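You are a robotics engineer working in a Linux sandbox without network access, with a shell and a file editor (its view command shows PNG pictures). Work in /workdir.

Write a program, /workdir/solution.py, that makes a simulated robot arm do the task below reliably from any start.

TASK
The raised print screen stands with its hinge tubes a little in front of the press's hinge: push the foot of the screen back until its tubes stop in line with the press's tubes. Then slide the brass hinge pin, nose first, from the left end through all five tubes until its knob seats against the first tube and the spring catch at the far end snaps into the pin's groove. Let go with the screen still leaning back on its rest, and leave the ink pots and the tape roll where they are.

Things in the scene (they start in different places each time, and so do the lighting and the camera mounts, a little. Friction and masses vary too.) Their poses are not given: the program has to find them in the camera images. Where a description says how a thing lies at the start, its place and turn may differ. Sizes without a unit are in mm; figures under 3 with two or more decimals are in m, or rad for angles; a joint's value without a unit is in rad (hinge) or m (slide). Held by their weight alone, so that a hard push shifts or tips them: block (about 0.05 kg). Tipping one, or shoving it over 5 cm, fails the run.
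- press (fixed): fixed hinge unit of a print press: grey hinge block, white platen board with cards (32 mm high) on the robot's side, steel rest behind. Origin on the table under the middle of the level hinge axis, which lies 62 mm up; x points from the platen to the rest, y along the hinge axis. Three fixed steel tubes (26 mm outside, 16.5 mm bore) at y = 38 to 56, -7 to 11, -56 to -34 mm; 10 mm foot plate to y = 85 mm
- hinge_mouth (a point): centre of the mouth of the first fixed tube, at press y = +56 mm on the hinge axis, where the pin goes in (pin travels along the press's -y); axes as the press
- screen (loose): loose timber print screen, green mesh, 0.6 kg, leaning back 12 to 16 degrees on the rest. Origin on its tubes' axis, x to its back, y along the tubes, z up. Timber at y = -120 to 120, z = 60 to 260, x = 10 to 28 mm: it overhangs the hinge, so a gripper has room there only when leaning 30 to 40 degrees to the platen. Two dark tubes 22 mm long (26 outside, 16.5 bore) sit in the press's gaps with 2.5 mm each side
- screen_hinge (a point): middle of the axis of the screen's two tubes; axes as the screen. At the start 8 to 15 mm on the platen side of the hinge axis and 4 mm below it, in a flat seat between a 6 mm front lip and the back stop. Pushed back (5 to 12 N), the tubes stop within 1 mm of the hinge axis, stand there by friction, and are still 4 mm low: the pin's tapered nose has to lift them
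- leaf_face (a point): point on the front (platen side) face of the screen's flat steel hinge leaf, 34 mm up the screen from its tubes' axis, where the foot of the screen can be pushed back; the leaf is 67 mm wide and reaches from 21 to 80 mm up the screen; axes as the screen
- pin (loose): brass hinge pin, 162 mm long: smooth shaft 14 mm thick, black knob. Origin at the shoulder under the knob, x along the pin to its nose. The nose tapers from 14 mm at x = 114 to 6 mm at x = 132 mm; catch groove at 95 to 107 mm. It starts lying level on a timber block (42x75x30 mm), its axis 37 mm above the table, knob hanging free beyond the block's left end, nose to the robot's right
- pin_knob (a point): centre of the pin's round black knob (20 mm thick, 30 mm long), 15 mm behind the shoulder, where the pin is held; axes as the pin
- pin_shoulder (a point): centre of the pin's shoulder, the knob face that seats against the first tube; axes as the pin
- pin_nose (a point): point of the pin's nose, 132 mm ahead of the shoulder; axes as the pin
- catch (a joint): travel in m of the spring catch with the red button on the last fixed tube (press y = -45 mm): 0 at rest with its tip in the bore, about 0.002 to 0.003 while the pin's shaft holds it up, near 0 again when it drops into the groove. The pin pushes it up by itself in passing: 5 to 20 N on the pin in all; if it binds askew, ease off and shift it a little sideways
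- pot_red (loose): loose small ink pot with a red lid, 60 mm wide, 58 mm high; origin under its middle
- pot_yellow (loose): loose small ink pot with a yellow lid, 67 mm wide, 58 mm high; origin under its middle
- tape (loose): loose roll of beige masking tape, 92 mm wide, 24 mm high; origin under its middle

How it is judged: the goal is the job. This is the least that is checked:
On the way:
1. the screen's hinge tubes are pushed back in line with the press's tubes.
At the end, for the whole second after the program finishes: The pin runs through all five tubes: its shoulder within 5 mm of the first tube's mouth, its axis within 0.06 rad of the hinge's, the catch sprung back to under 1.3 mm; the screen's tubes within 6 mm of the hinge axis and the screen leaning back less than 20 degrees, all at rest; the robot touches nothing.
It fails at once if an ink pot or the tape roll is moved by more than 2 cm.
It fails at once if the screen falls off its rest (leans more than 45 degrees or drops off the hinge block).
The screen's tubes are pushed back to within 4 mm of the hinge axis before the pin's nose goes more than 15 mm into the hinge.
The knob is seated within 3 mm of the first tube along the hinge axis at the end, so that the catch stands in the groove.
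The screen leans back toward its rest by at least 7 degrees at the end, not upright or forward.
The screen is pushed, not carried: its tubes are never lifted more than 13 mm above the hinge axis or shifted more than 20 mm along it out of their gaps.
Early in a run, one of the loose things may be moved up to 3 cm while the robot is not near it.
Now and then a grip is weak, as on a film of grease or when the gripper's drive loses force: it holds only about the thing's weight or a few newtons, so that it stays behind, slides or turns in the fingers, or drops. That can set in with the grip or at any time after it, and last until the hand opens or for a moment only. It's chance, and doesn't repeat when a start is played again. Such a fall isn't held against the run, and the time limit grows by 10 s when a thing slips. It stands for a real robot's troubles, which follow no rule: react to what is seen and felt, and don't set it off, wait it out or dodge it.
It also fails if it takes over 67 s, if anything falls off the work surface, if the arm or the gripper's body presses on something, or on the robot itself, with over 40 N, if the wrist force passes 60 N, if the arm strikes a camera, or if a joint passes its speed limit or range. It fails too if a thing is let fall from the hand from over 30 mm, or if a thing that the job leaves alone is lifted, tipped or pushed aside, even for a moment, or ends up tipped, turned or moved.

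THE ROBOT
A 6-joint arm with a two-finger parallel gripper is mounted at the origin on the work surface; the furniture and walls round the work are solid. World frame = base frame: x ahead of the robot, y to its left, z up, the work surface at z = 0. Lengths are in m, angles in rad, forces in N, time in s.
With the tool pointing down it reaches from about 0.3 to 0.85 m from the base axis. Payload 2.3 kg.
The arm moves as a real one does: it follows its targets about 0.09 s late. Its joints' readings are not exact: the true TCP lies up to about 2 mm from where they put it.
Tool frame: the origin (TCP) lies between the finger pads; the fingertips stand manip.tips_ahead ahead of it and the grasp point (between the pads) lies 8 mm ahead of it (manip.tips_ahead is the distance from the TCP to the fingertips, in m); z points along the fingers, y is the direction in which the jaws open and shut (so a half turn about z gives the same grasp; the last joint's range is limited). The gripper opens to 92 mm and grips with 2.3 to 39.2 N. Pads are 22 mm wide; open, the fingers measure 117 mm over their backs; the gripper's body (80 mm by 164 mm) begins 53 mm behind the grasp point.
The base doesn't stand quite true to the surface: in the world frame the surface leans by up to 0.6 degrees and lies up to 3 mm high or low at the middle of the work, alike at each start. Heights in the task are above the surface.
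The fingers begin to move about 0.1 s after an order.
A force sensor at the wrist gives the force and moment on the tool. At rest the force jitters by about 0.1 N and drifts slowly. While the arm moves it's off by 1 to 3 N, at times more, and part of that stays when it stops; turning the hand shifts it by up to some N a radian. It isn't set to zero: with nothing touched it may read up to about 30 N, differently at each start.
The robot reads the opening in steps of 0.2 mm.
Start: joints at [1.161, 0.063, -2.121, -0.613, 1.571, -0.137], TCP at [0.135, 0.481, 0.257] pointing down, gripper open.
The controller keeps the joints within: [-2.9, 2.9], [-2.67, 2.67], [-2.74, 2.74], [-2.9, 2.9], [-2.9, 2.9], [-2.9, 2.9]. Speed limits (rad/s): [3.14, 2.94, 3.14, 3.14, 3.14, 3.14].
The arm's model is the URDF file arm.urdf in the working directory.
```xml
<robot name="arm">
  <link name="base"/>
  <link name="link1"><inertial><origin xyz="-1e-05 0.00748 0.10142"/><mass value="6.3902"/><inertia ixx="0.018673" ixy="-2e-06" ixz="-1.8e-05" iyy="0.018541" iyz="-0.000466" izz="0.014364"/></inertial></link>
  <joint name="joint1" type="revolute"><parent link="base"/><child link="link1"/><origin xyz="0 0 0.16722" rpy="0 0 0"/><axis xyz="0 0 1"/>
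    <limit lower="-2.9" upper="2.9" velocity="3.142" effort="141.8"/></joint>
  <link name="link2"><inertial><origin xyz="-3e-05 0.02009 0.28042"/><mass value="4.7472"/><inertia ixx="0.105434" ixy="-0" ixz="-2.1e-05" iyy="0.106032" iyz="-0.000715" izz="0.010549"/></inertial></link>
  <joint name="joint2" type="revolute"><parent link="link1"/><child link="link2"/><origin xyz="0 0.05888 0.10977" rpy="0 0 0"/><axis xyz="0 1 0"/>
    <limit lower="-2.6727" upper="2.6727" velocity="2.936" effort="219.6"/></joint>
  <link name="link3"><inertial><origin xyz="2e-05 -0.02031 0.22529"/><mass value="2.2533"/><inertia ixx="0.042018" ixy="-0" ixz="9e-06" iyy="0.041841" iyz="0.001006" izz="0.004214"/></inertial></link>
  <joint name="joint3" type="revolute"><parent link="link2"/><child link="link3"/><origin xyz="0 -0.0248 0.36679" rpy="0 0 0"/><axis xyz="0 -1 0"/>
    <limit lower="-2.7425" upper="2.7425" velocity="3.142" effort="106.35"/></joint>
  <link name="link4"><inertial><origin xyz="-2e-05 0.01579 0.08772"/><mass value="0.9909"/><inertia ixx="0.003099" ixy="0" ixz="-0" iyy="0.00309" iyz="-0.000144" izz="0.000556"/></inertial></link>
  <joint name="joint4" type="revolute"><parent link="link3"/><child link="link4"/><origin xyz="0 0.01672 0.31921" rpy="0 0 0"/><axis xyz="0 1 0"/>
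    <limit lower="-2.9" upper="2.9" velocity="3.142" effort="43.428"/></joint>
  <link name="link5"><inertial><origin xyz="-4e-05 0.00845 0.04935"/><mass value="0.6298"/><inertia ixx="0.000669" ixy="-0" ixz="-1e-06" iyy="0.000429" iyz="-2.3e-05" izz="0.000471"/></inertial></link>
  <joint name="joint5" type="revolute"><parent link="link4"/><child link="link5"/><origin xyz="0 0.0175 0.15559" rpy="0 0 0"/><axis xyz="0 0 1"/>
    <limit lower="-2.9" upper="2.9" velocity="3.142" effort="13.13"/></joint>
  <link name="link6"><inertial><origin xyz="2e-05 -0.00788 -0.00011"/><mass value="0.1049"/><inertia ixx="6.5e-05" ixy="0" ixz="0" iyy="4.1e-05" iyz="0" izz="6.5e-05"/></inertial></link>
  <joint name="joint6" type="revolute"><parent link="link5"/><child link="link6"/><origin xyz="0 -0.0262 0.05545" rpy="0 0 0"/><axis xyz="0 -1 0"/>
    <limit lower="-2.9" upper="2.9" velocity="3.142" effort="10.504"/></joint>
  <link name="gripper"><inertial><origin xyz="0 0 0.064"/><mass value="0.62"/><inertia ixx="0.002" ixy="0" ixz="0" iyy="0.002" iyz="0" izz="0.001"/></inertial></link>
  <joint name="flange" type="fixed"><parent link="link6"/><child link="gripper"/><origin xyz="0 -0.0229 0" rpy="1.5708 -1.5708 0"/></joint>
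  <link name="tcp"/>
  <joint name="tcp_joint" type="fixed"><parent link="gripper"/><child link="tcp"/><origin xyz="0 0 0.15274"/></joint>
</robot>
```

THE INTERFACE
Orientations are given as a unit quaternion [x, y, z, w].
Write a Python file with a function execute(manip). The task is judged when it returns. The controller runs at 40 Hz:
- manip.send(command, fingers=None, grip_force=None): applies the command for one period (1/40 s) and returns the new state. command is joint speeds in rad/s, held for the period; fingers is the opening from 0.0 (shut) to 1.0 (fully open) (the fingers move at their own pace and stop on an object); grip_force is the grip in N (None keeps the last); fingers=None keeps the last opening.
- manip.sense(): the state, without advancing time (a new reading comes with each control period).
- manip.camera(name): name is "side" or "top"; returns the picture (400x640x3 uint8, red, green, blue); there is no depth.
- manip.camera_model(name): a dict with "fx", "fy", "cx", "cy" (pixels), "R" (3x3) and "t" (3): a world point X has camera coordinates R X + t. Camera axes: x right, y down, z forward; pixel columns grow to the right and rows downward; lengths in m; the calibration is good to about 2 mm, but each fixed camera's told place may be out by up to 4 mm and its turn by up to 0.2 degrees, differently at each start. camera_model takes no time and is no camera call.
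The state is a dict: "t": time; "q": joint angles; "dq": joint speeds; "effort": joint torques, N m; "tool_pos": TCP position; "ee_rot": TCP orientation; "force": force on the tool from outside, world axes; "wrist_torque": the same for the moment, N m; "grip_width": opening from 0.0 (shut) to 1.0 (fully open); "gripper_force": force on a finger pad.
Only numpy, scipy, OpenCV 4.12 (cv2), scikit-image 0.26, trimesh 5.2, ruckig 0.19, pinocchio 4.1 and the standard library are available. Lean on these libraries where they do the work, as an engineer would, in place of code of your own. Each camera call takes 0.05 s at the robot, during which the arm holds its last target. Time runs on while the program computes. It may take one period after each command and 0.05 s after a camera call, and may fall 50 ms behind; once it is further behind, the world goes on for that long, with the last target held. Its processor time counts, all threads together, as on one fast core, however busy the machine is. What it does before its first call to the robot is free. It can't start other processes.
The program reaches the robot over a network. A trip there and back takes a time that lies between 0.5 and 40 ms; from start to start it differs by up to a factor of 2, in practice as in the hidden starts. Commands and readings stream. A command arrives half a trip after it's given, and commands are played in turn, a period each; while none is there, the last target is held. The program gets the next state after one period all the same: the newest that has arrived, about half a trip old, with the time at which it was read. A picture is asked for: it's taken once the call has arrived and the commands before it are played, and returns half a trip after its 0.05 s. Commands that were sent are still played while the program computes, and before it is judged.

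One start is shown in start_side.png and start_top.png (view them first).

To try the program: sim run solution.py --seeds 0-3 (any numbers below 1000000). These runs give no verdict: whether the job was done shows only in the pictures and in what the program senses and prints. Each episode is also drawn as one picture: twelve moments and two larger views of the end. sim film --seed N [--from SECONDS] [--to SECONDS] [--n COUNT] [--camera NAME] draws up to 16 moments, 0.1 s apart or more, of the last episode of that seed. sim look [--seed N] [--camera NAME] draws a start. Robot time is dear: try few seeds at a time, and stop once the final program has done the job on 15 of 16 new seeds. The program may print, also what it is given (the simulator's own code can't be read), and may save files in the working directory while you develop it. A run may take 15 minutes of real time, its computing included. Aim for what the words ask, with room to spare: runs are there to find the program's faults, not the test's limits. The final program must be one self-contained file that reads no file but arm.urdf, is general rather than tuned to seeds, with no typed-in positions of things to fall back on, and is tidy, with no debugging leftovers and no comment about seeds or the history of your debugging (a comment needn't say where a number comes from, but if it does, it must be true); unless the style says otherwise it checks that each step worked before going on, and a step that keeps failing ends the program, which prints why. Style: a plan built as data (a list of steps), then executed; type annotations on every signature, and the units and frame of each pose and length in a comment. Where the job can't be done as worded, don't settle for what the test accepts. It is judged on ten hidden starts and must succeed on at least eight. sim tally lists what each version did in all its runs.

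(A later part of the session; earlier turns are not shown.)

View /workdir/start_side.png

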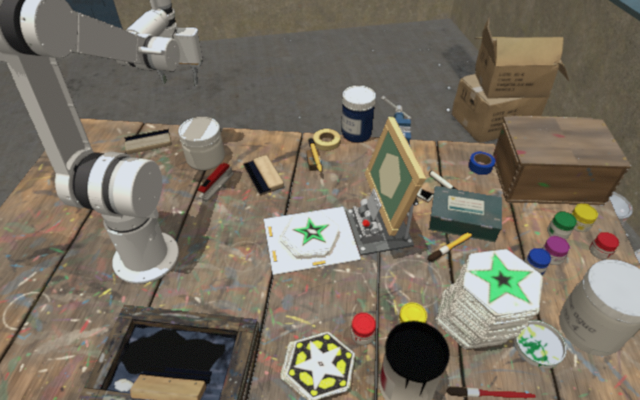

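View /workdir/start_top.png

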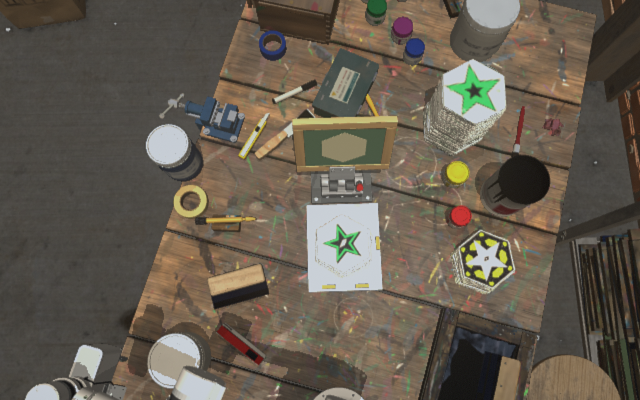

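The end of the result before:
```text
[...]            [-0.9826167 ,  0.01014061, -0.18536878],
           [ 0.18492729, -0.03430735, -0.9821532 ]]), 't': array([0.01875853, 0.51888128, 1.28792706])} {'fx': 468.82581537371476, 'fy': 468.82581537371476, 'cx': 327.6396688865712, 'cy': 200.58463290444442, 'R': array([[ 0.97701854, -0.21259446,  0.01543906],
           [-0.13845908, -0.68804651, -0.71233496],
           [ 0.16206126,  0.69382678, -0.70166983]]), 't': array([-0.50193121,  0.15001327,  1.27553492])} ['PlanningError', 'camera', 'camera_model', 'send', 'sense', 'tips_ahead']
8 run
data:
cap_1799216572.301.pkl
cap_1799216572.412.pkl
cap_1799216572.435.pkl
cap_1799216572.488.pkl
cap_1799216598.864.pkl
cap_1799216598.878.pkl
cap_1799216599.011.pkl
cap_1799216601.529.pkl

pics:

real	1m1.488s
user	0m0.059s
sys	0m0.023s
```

```bash
cd /workdir; cat > ld.py <<'E'
import pickle,glob,numpy as np,cv2
def load():
    return [pickle.load(open(f,'rb')) for f in sorted(glob.glob('/workdir/data/cap_*.pkl'))]
E
python3 -c "
from ld import *
D=load()
for c in ('top','side'):
  im=[d[c][0][:,:,::-1] for d in D]
  cv2.imwrite('/tmp/%s.png'%c,np.vstack([np.hstack(im[i:i+2]) for i in range(0,8,2)]))
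  print(np.std(D[0][c][0].astype(float)-D[0][c][1]))
  for d in D: m=d[c+'_m']; print(-m['R'].T@m['t'])
"
```

View /tmp/top.png

View /tmp/side.png

```text
0.7909767116189326
[0.26793468 0.05918154 1.36721816]
[0.27022207 0.0407559  1.3864254 ]
[0.25474782 0.04134038 1.39111153]
[0.2701791  0.04771528 1.36440116]
[0.24580037 0.04695427 1.39134565]
[0.25446392 0.02772795 1.39093614]
[0.27195429 0.0461941  1.36188065]
[0.27199468 0.05767012 1.36052888]
0.9988337791115551
[ 0.30217568 -0.86831218  1.01643465]
[ 0.30186073 -0.87264536  1.03050979]
[ 0.32426116 -0.86926937  1.03409615]
[ 0.31974524 -0.8629466   1.03932564]
[ 0.33177284 -0.87305468  1.02414631]
[ 0.30588682 -0.87508541  1.03912172]
[ 0.30885574 -0.86098391  1.03983816]
[ 0.304452   -0.88849198  1.00961341]
```

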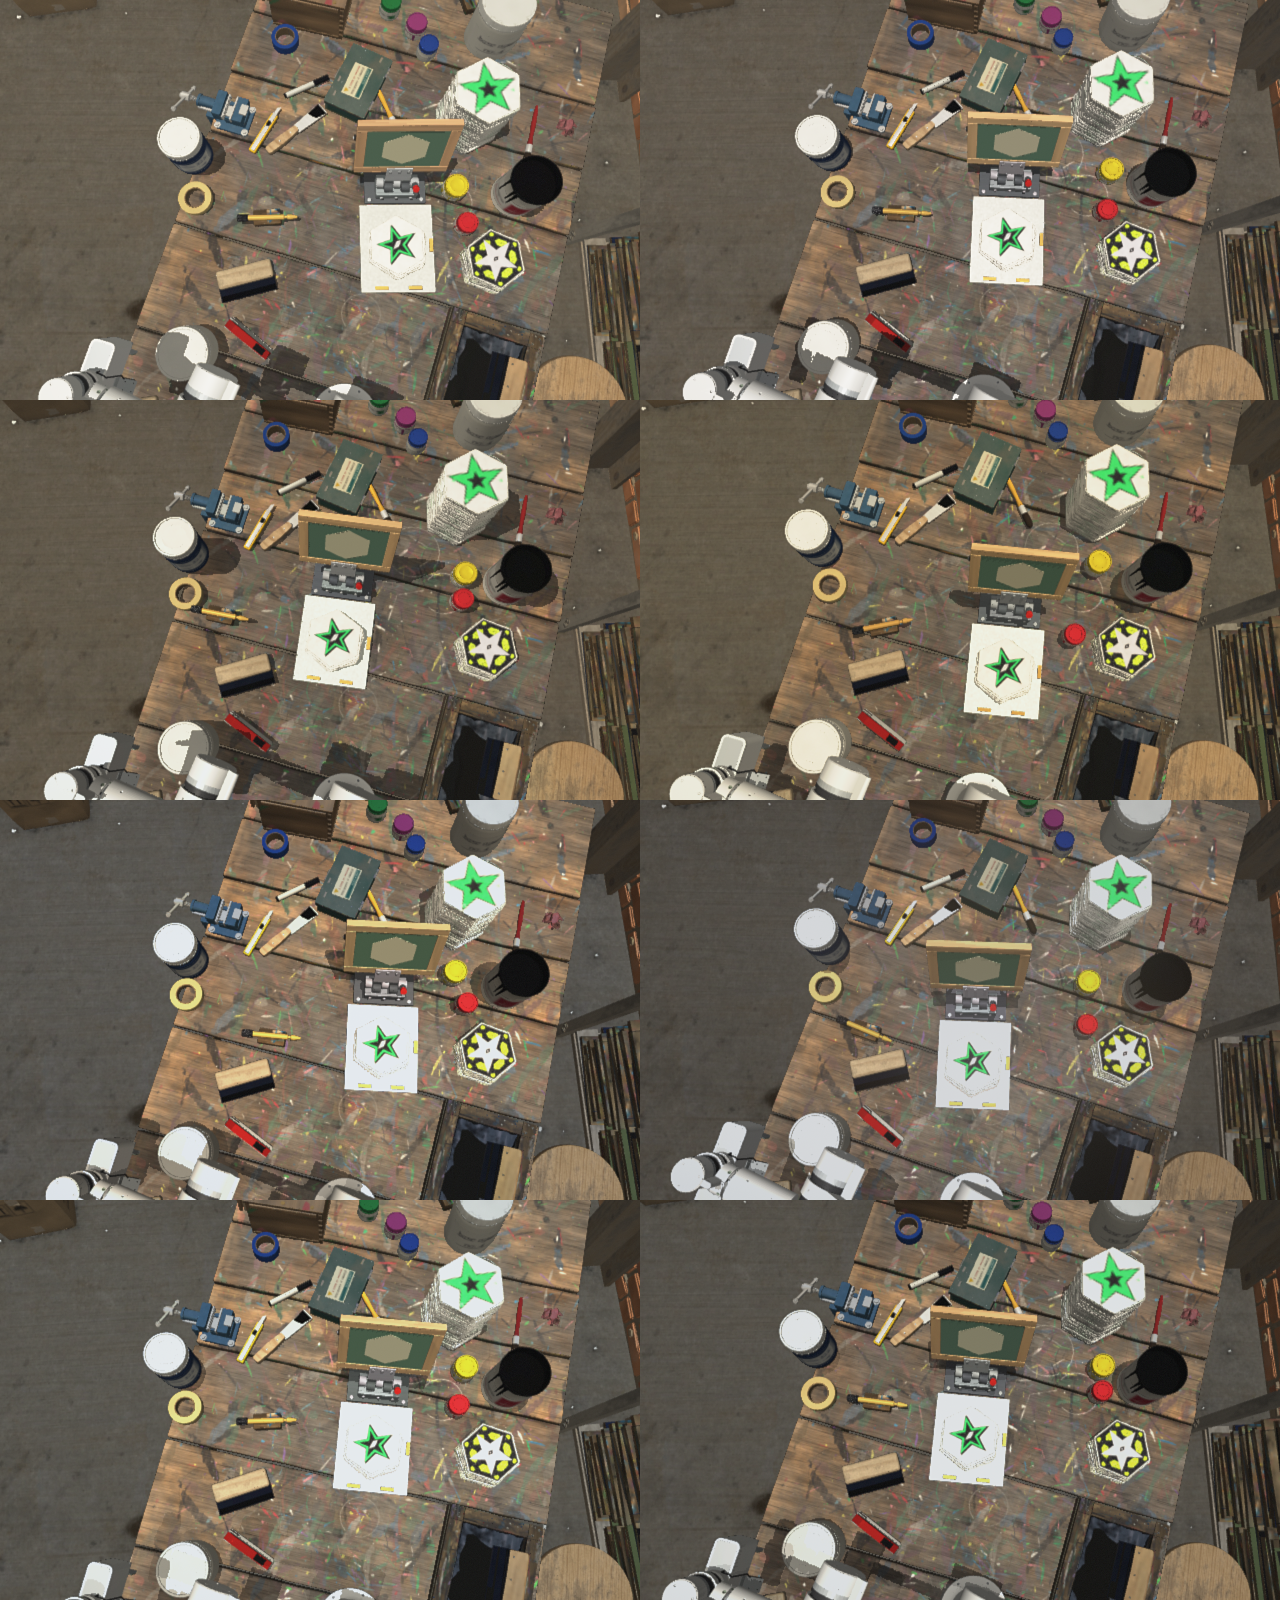

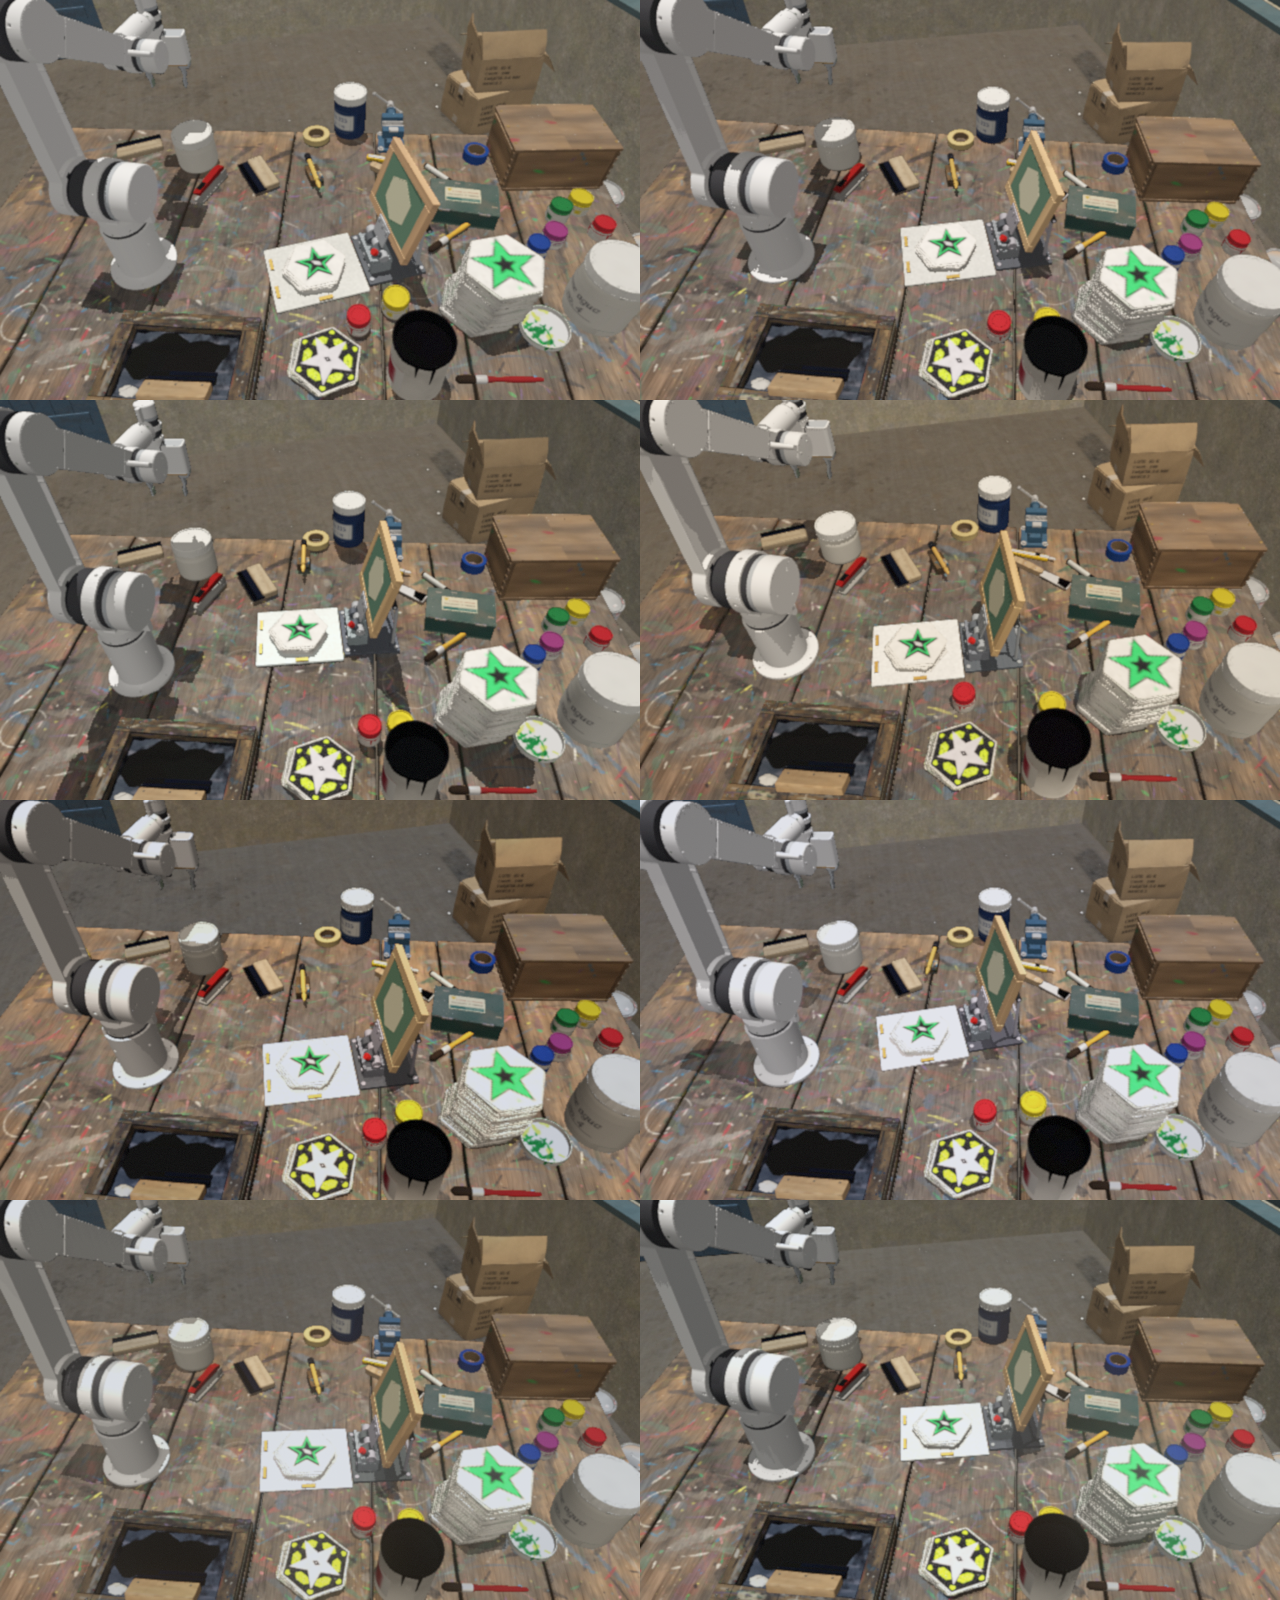

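```bash
cd /workdir; cat > geo.py <<'E'
from ld import *
from scipy.ndimage import map_coordinates
np.set_printoptions(precision=4,suppress=True,linewidth=160)
def proj(m,X):
    c=np.asarray(X)@m['R'].T+m['t']; return np.stack([m['fx']*c[...,0]/c[...,2]+m['cx'],m['fy']*c[...,1]/c[...,2]+m['cy']],-1)
def ray(m,uv):
    d=np.array([(uv[0]-m['cx'])/m['fx'],(uv[1]-m['cy'])/m['fy'],1])@m['R']; return -m['R'].T@m['t'],d/np.linalg.norm(d)
def onz(m,uv,z):
    o,d=ray(m,uv); return o+d*(z-o[2])/d[2]
def tri(ms,uvs):
    A=np.zeros((3,3));b=np.zeros(3);rs=[ray(m,u) for m,u in zip(ms,uvs)]
    for o,d in rs: P=np.eye(3)-np.outer(d,d);A+=P;b+=P@o
    X=np.linalg.solve(A,b); n=np.cross(rs[0][1],rs[1][1]); return X,(rs[0][0]-rs[1][0])@n/np.linalg.norm(n)
def quad(im,m):
    mn=im.min(2); w=(mn>150).astype(np.uint8)
    w=cv2.morphologyEx(w,cv2.MORPH_OPEN,np.ones((3,3)))
    best=None
    for c in cv2.findContours(w,cv2.RETR_EXTERNAL,cv2.CHAIN_APPROX_NONE)[0]:
        if len(c)<100: continue
        P=np.array([onz(m,p,0.01)[:2] for p in c[:,0]],np.float32)
        r=cv2.minAreaRect(P); s=sorted(r[1]); e=abs(s[0]-.2)+abs(s[1]-.24)+abs(1-cv2.contourArea(P)/(s[0]*s[1]))
        if best is None or e<best[0]: best=(e,r)
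    B=cv2.boxPoints(best[1]); c=B.mean(0); B=B[np.argsort(np.arctan2(*(B-c).T[::-1]))]
    uv=proj(m,np.c_[B,np.full(4,.01)])
    for it in range(2):
      L=[]
      for i in range(4):
        a,b=uv[i],uv[(i+1)%4]; t=(b-a)/np.linalg.norm(b-a); n=np.array([t[1],-t[0]]); 
        if n@(a-uv.mean(0))<0:n=-n
        s=np.arange(-3,3.01,.25); pts=[]
        for f in np.linspace(.08,.92,40):
            p=a+f*(b-a); v=map_coordinates(mn,(p+s[:,None]*n).T[::-1],order=1)
            g=-np.gradient(v); k=np.argmax(g); wv=np.clip(g-0.3*g[k],0,None)*(abs(s-s[k])<1.6); pts.append(p+n*(wv@s)/wv.sum())
        l=cv2.fitLine(np.array(pts,np.float32),cv2.DIST_HUBER,0.2,.001,.001).ravel()
        L.append(np.cross([l[2],l[3],1],[l[2]+l[0]*50,l[3]+l[1]*50,1]))
      uv=np.array([(lambda x:x[:2]/x[2])(np.cross(L[i-1],L[i])) for i in range(4)])
    return uv
def red(im,near):
    r=im[...,0]-np.maximum(im[...,1],im[...,2]); x,y=np.round(near).astype(int)
    w=np.clip(r[y-12:y+13,x-12:x+13]-50,0,None); yy,xx=np.mgrid[y-12:y+13,x-12:x+13]
    return np.array([(w*xx).sum(),(w*yy).sum()])/w.sum()
if __name__=='__main__':
  out=[]
  for d in load():
    ms=[d['top_m'],d['side_m']]; ims=[np.mean(d[c],0) for c in('top','side')]
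    q=[quad(i,m) for i,m in zip(ims,ms)]
    T=[tri(ms,[q[0][k],q[1][k]]) for k in range(4)]; X=np.array([t[0] for t in T])
    ex=(X[1]+X[2]-X[0]-X[3])/2; ey=(X[2]+X[3]-X[0]-X[1])/2; c=X.mean(0)
    yaw=(np.arctan2(ex[1],ex[0])+np.arctan2(-ey[0],ey[1]))/2
    R=np.array([[np.cos(yaw),-np.sin(yaw),0],[np.sin(yaw),np.cos(yaw),0],[0,0,1]])
    g=c+R@[.14,-.045,.07]
    rb,e=tri(ms,[red(i,proj(m,g)) for i,m in zip(ims,ms)])
    print(c,'yaw %.2f'%np.degrees(yaw),'size',np.linalg.norm(ex).round(4),np.linalg.norm(ey).round(4),'z',X[:,2],'miss',np.array([t[1] for t in T]),'red',R.T@(rb-c),round(e,4))
    out.append((c,R))
  pickle.dump(out,open('data/poses.pk','wb'))
E
python3 geo.py
```

```text
[ 0.4388 -0.146   0.0097] yaw 0.39 size 0.2398 0.1993 z [0.0094 0.0084 0.0107 0.0104] miss [0.0046 0.0036 0.0055 0.0066] red [ 0.1449 -0.044   0.0809] 0.0049
[ 0.4426 -0.0776  0.0079] yaw -3.45 size 0.2402 0.1994 z [0.0083 0.007  0.0074 0.0088] miss [-0.001  -0.0013 -0.0022 -0.0008] red [ 0.1448 -0.0442  0.0811] -0.0013
[0.4396 0.0125 0.0117] yaw -9.28 size 0.2398 0.1988 z [0.0091 0.0106 0.014  0.0131] miss [0.0025 0.0009 0.0013 0.0027] red [ 0.1447 -0.0442  0.0813] 0.0009
[ 0.3491 -0.0751 -0.0018] yaw -6.83 size 0.2421 0.2008 z [-0.0027 -0.0048 -0.0005  0.0007] miss [-0.0026 -0.0051 -0.0058 -0.0033] red [ 0.1466 -0.0445  0.0811] -0.0057
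[ 0.4267 -0.1207  0.0095] yaw -4.76 size 0.2406 0.1991 z [0.008  0.0071 0.0117 0.0112] miss [ 0.001  -0.0008 -0.0008  0.0022] red [ 0.1446 -0.0448  0.0816] -0.0013
[0.3739 0.0009 0.0116] yaw -1.00 size 0.2401 0.1992 z [0.0105 0.0098 0.0126 0.0136] miss [-0.0016 -0.0031 -0.0041 -0.0025] red [ 0.1447 -0.0439  0.0805] -0.0035
[ 0.4407 -0.0978  0.0039] yaw -9.64 size 0.241 0.1998 z [0.002  0.0026 0.0061 0.0048] miss [-0.0015 -0.0046 -0.0033 -0.0018] red [ 0.1454 -0.0447  0.082 ] -0.0049
[0.4421 0.0007 0.0078] yaw -6.12 size 0.2405 0.1993 z [0.0069 0.0062 0.0084 0.0097] miss [0.0055 0.0035 0.0038 0.0046] red [ 0.1447 -0.0441  0.082 ] 0.0032
```

```bash
cd /workdir; cat > rect.py <<'E'
from geo import *
D=load(); P=pickle.load(open('data/poses.pk','rb'))
def rect(cam,z,xr,yr,res=.00025,sel=range(8)):
    xs=np.arange(xr[1],xr[0],-res); ys=np.arange(yr[1],yr[0],-res)
    G=np.stack([*np.meshgrid(xs,ys,indexing='ij'),np.full((len(xs),len(ys)),z)],-1)
    acc=0
    for i in sel:
        d=D[i];c,R=P[i]; m=d[cam+'_m']; im=np.mean(d[cam],0).astype(np.float32)
        uv=proj(m,G@R.T+c)
        q=quad(im,m); C=np.array([[-.12,-.1,0],[.12,-.1,0],[.12,.1,0],[-.12,.1,0]])@R.T+c
        uv+=(q-proj(m,C))[1:3].mean(0)
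        acc=acc+cv2.remap(im,uv[...,0].astype(np.float32),uv[...,1].astype(np.float32),cv2.INTER_CUBIC)
    o=np.clip(acc/len(sel)*1.3,0,255).astype(np.uint8)[:,:,::-1].copy()
    for x in np.arange(np.ceil(xr[0]*50)/50,xr[1],.02):
        r=int((xr[1]-x)/res); cv2.line(o,(0,r),(15,r),(0,255,255)); cv2.putText(o,'%d'%round(x*1000),(18,r+4),0,.4,(0,255,255))
    for y in np.arange(np.ceil(yr[0]*50)/50,yr[1],.02):
        r=int((yr[1]-y)/res); cv2.line(o,(r,0),(r,15),(0,255,255)); cv2.putText(o,'%d'%round(y*1000),(r-8,28),0,.4,(0,255,255))
    return o
cv2.imwrite('/tmp/a.png',np.vstack([rect(c,.054,(.09,.25),(-.13,.13)) for c in('top','side')]))
E
python3 rect.py; python3 -c "
from ld import *
D=load()
cv2.imwrite('/tmp/b.png',np.vstack([np.hstack([cv2.resize(d['top'][0][160:250,160:310,::-1],None,fx=4,fy=4,interpolation=cv2.INTER_CUBIC),cv2.resize(d['side'][0][115:205,270:350,::-1],None,fx=4,fy=4,interpolation=cv2.INTER_CUBIC)]) for d in D]).reshape(2,4*360,920,3).transpose(1,0,2,3).reshape(1440,1840,3))
cv2.imwrite('/tmp/c.png',np.hstack([cv2.resize(D[3]['side'][0][0:110,100:220,::-1],None,fx=6,fy=6,interpolation=cv2.INTER_CUBIC),cv2.resize(D[3]['top'][0][290:400,10:130,::-1],None,fx=6,fy=6,interpolation=cv2.INTER_CUBIC)]))"
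```

View /tmp/a.png

View /tmp/b.png

View /tmp/c.png

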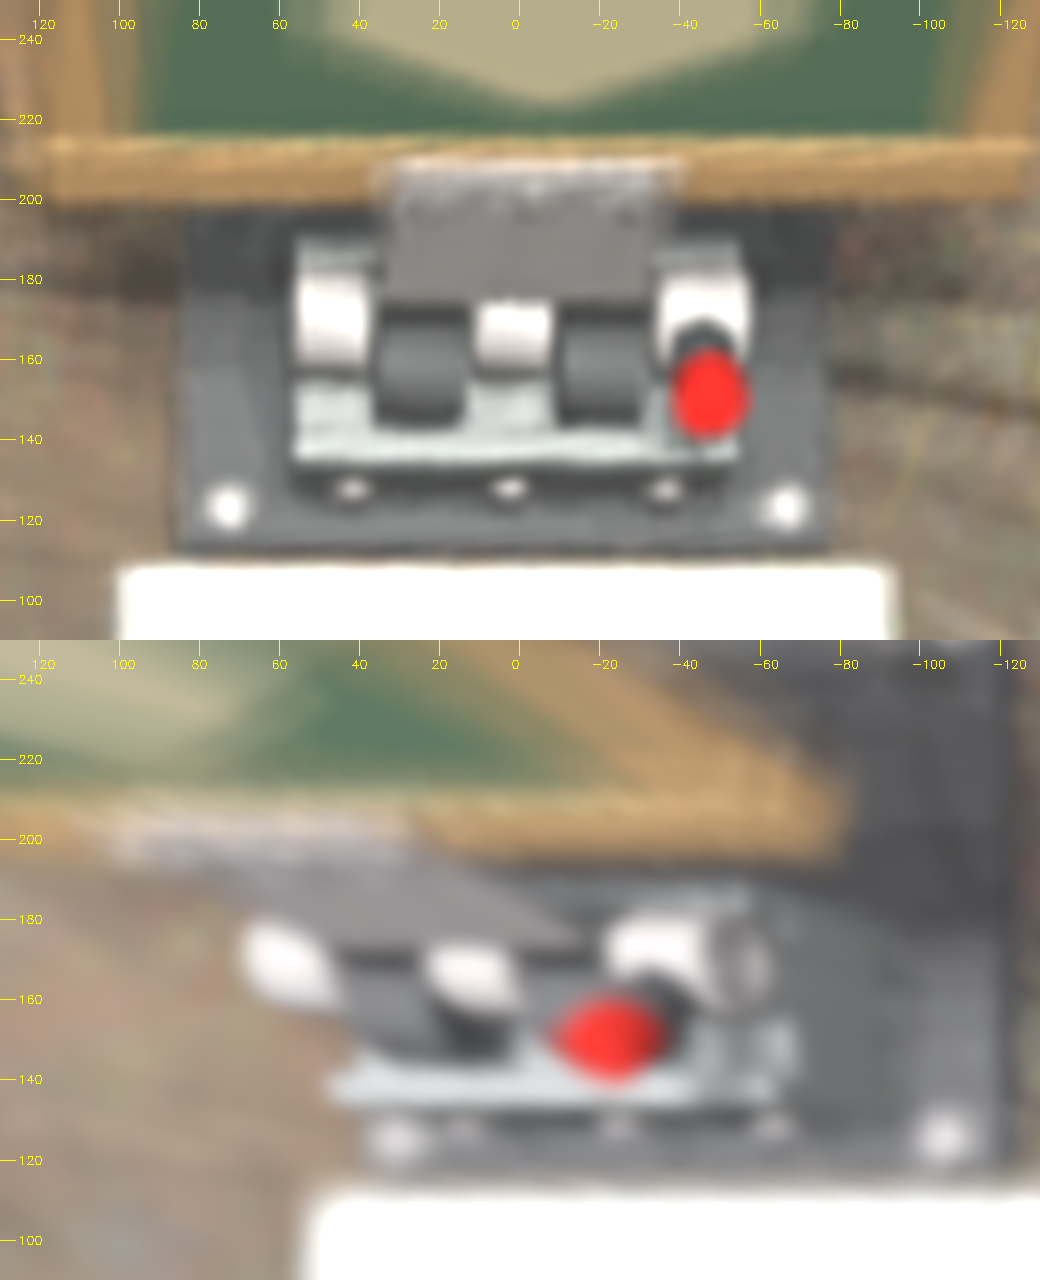

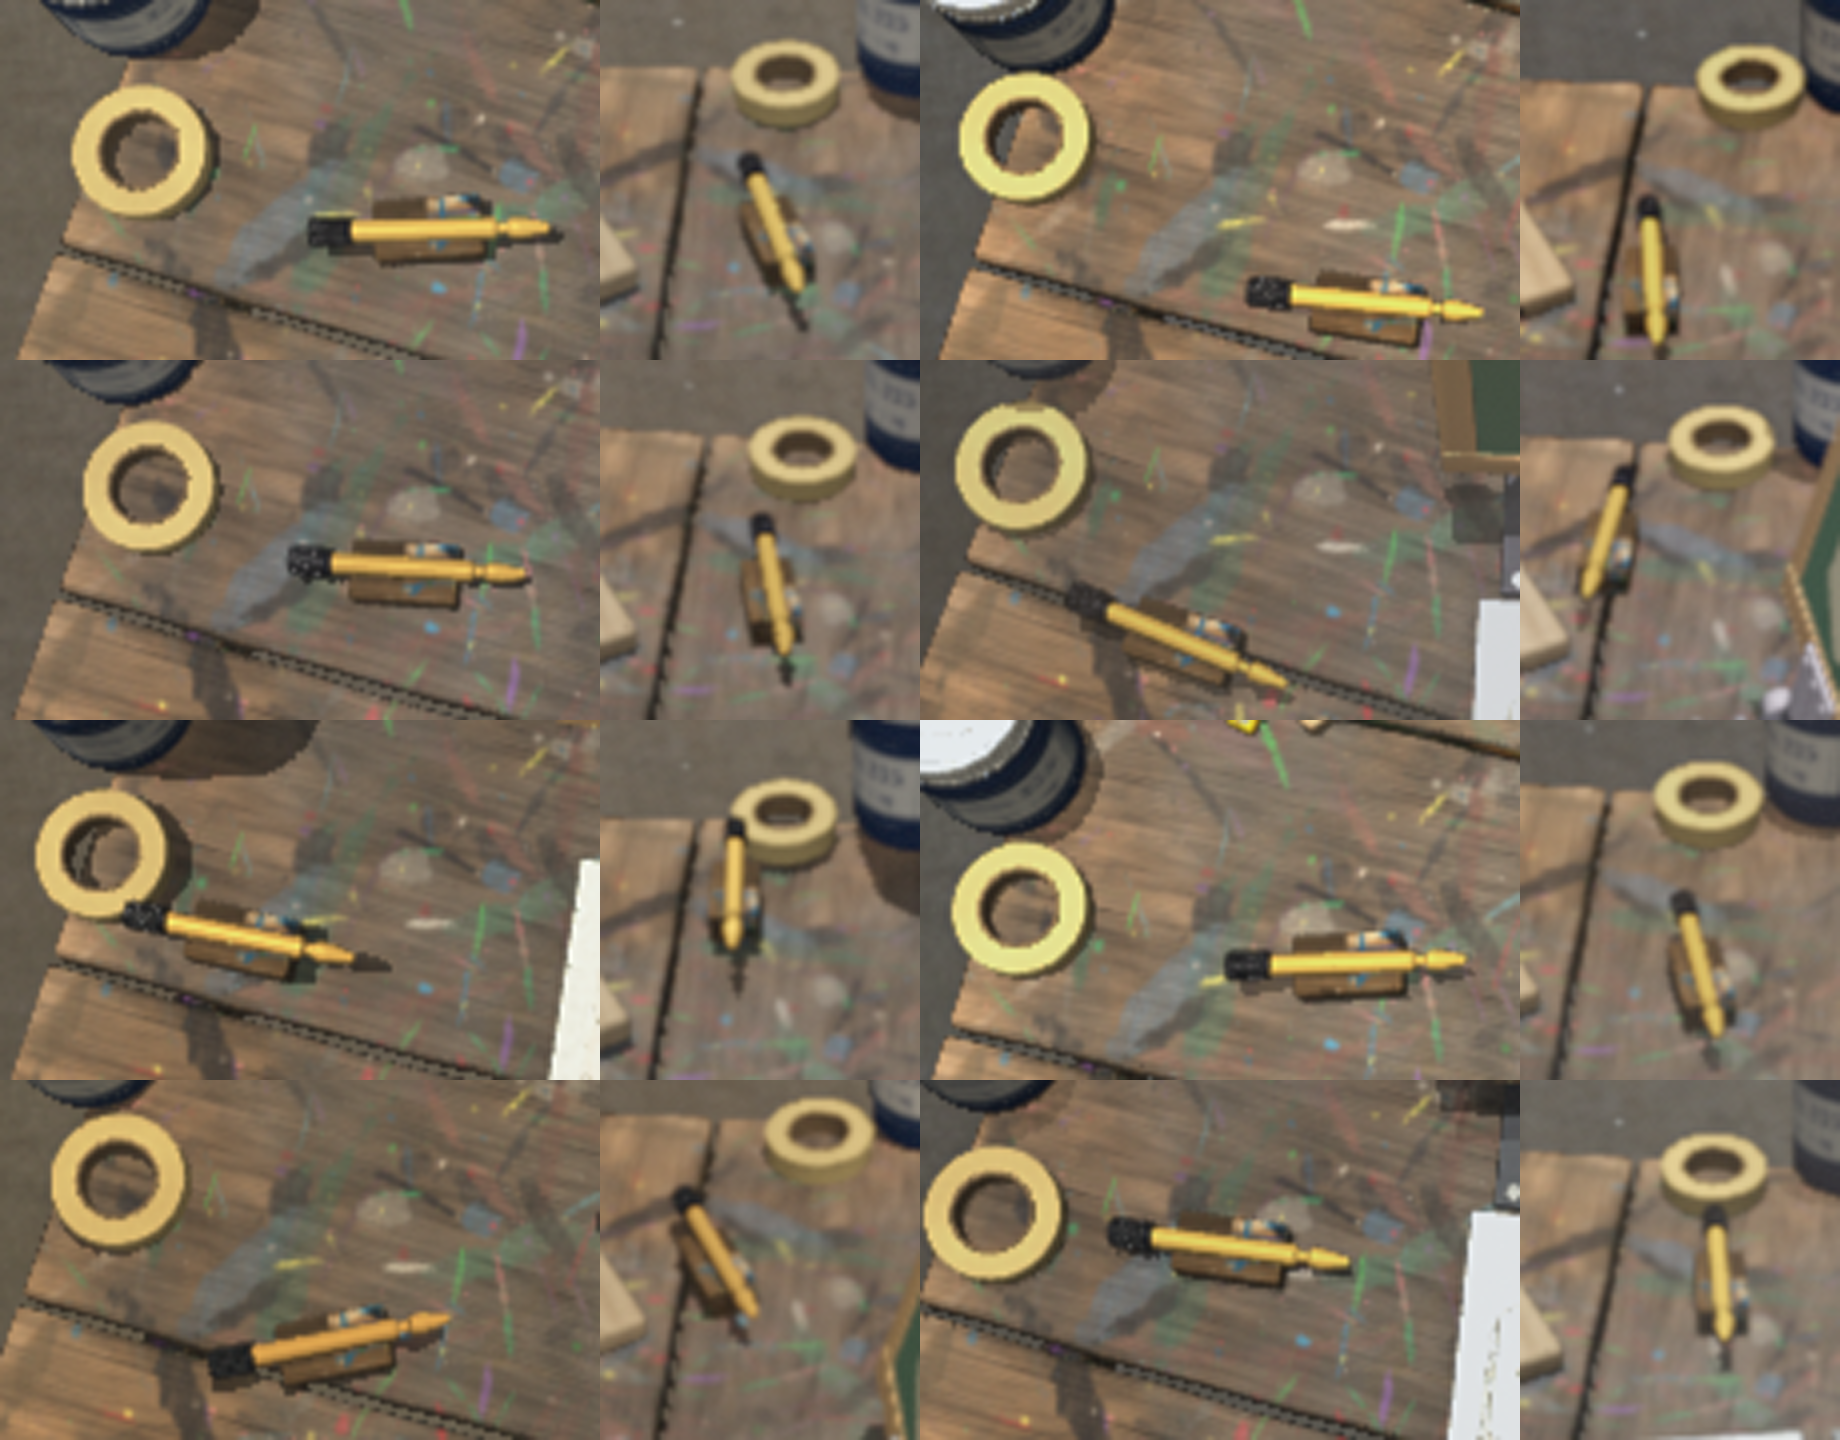

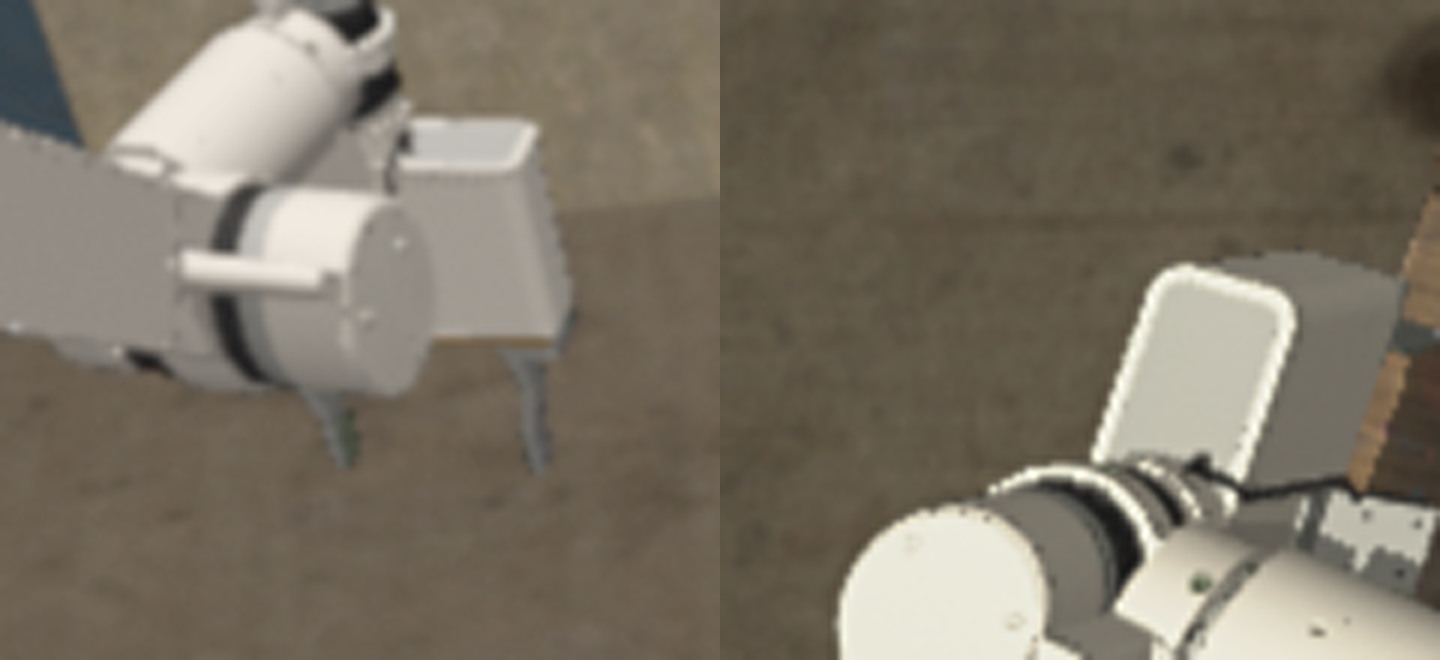

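```bash
cd /workdir; cat > map.py <<'E'
from geo import *
D=load()
def rect(d,cam,z=0,xr=(.1,.85),yr=(-.3,.65),res=.001):
    xs=np.arange(xr[1],xr[0],-res); ys=np.arange(yr[1],yr[0],-res)
    G=np.stack([*np.meshgrid(xs,ys,indexing='ij'),np.full((len(xs),len(ys)),z)],-1)
    uv=proj(d[cam+'_m'],G).astype(np.float32)
    o=cv2.remap(d[cam][0],uv[...,0],uv[...,1],cv2.INTER_CUBIC)[:,:,::-1].copy()
    for x in np.arange(.1,.85,.1):
        r=int((xr[1]-x)/res); cv2.line(o,(0,r),(2000,r),(0,255,255)); cv2.putText(o,'%.1f'%x,(2,r-3),0,.5,(0,255,255))
    for y in np.arange(-.3,.65,.1):
        r=int((yr[1]-y)/res); cv2.line(o,(r,0),(r,2000),(0,255,255)); cv2.putText(o,'%.1f'%y,(r+2,14),0,.5,(0,255,255))
    return o
cv2.imwrite('/tmp/a.png',np.hstack([rect(D[0],'top'),rect(D[0],'side')]))
E
python3 map.py
```

View /tmp/a.png

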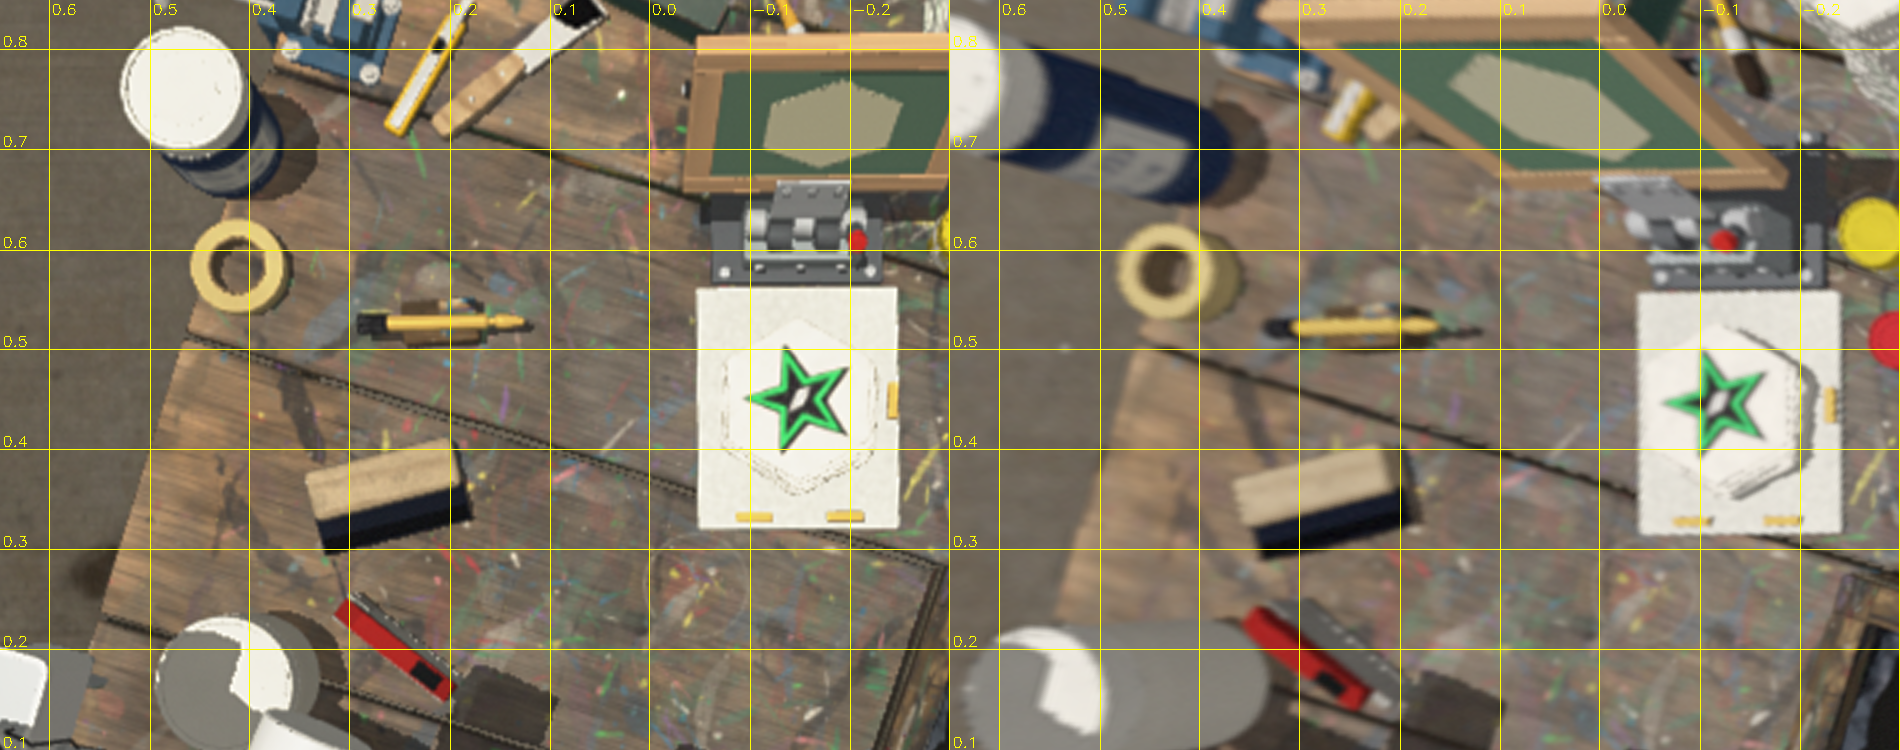

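```bash
cd /workdir; cat > ex1.py <<'E'
import numpy as np, pinocchio as pin, pickle
from scipy.spatial.transform import Rotation as Rot
np.set_printoptions(precision=4,suppress=True,linewidth=160)
DT=.025
class Arm:
    def __init__(s,manip):
        s.m=pin.buildModelFromUrdf('arm.urdf'); s.d=s.m.createData(); s.f=s.m.getFrameId('tcp'); s.manip=manip
        s.st=manip.sense(); s.q=s.st['q'].copy(); s.log=[]; s.tag=''
    def fk(s,q):
        pin.framesForwardKinematics(s.m,s.d,q); return s.d.oMf[s.f].copy()
    def ik(s,T,q):
        q=q.copy()
        for _ in range(100):
            e=pin.log6(s.fk(q).actInv(T)).vector
            if np.linalg.norm(e)<1e-6: break
            dq=np.linalg.solve(pin.computeFrameJacobian(s.m,s.d,q,s.f),e); q+=dq*min(1,.3/abs(dq).max())
        return q
    def step(s,q,**k):
        s.st=s.manip.send((q-s.q)/DT,**k); s.q=q.copy(); s.log.append(dict(s.st,cmd=s.fk(q).translation,qc=q.copy(),tag=s.tag))
    def wait(s,t,**k):
        F=[]
        for _ in range(round(t/DT)): s.step(s.q,**k); F.append(s.st['force'])
        return np.mean(F[-4:],0)
    def move(s,p,R,T):
        A=s.fk(s.q); w=pin.log3(A.rotation.T@R); n=round(T/DT)
        for i in range(1,n+1):
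            u=i/n;u=u**3*(10-15*u+6*u*u)
            s.step(s.ik(pin.SE3(A.rotation@pin.exp3(w*u),A.translation+(p-A.translation)*u),s.q))
    def touch(s,d,v,dist,thr=4):
        f0=s.wait(.3); A=s.fk(s.q)
        for i in range(int(dist/v/DT)):
            A.translation=A.translation+np.array(d)*v*DT; s.step(s.ik(A,s.q))
            if -(s.st['force']-f0)@d>thr: break
        p=s.st['tool_pos']; f=s.wait(.3)-f0
        print(s.tag,'hit',p,'rest',s.st['tool_pos'],'cmd',A.translation,'f',f)
def rot(yaw,lean=0):
    return Rot.from_euler('z',yaw).as_matrix()@Rot.from_euler('x',-lean).as_matrix()@np.array([[0,1,0],[1,0,0],[0,0,-1.]])
def execute(manip):
    a=Arm(manip); a.wait(.3,fingers=0.,grip_force=39)
    a.move(np.array([.43,.36,.2]),rot(0),2)
    for i,(x,y,z,l) in enumerate([(.44,.36,0,0),(.64,.27,0,0),(.62,.08,0,0),(.44,.08,0,0),(.44,.08,0,.52),(.44,.08,0,.26),(.3,.05,0,0),(.535,-.07,.012,0),(.535,-.22,.012,0)]):
        a.tag=f't{i}'
        p=a.fk(a.q).translation.copy(); p[2]=.11
        a.move(p,rot(0,l),.8);a.move(np.array([x,y,.11]),rot(0,l),1.1); a.move(np.array([x,y,z+.031]),rot(0,l),.8)
        a.touch([0,0,-1],.008,.025)
    a.move(a.fk(a.q).translation+[0,0,.05],rot(0),.6)
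    pickle.dump(a.log,open('data/ex1.pk','wb'))
E
sim run ex1.py --seeds 0; ls pics
```

```text
seed 0: stopped at 38.68 s: the arm or the gripper's body pressed on something with over 40 N (gripper body/arm wrist3 on screen_c4) (38.68 s)
  peaks (forces smoothed over 0.04 s; joint_speed as a share of its limit): {'wrist_N': 75.99, 'joint_speed': 0.85}
  printed:
    t0 hit [0.4403 0.3602 0.0166] rest [0.4404 0.3602 0.0165] cmd [0.44   0.36   0.0154] f [-15.2086  -9.7096  20.6026]
    t1 hit [0.6403 0.2702 0.0175] rest [0.6405 0.2703 0.0175] cmd [0.64   0.27   0.0162] f [-7.3138 -2.3126  9.0413]
    t2 hit [0.6203 0.0801 0.0187] rest [0.6205 0.0801 0.0187] cmd [0.62   0.08   0.0176] f [-9.2234 -0.4703 10.3672]
    t3 hit [0.4403 0.0801 0.0185] rest [0.4404 0.0801 0.0185] cmd [0.44   0.08   0.0174] f [-16.4204  -0.1026  22.7928]
    t4 hit [0.4404 0.08   0.0208] rest [0.4406 0.08   0.0205] cmd [0.44   0.08   0.0196] f [-8.5413  2.7915 14.1832]
    t5 hit [0.4404 0.0801 0.0201] rest [0.4405 0.0801 0.0199] cmd [0.44  0.08  0.019] f [-10.0975   1.0049  15.9268]
    t6 hit [0.3761 0.0453 0.0193] rest [0.376  0.0453 0.0192] cmd [0.3    0.05   0.0192] f [-4.6429  0.5716 12.4528]
seed 0 drawn, picture: /workdir/pics/film_9_0.png
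1 run
film_9_0.png
```

View /workdir/pics/film_9_0.png

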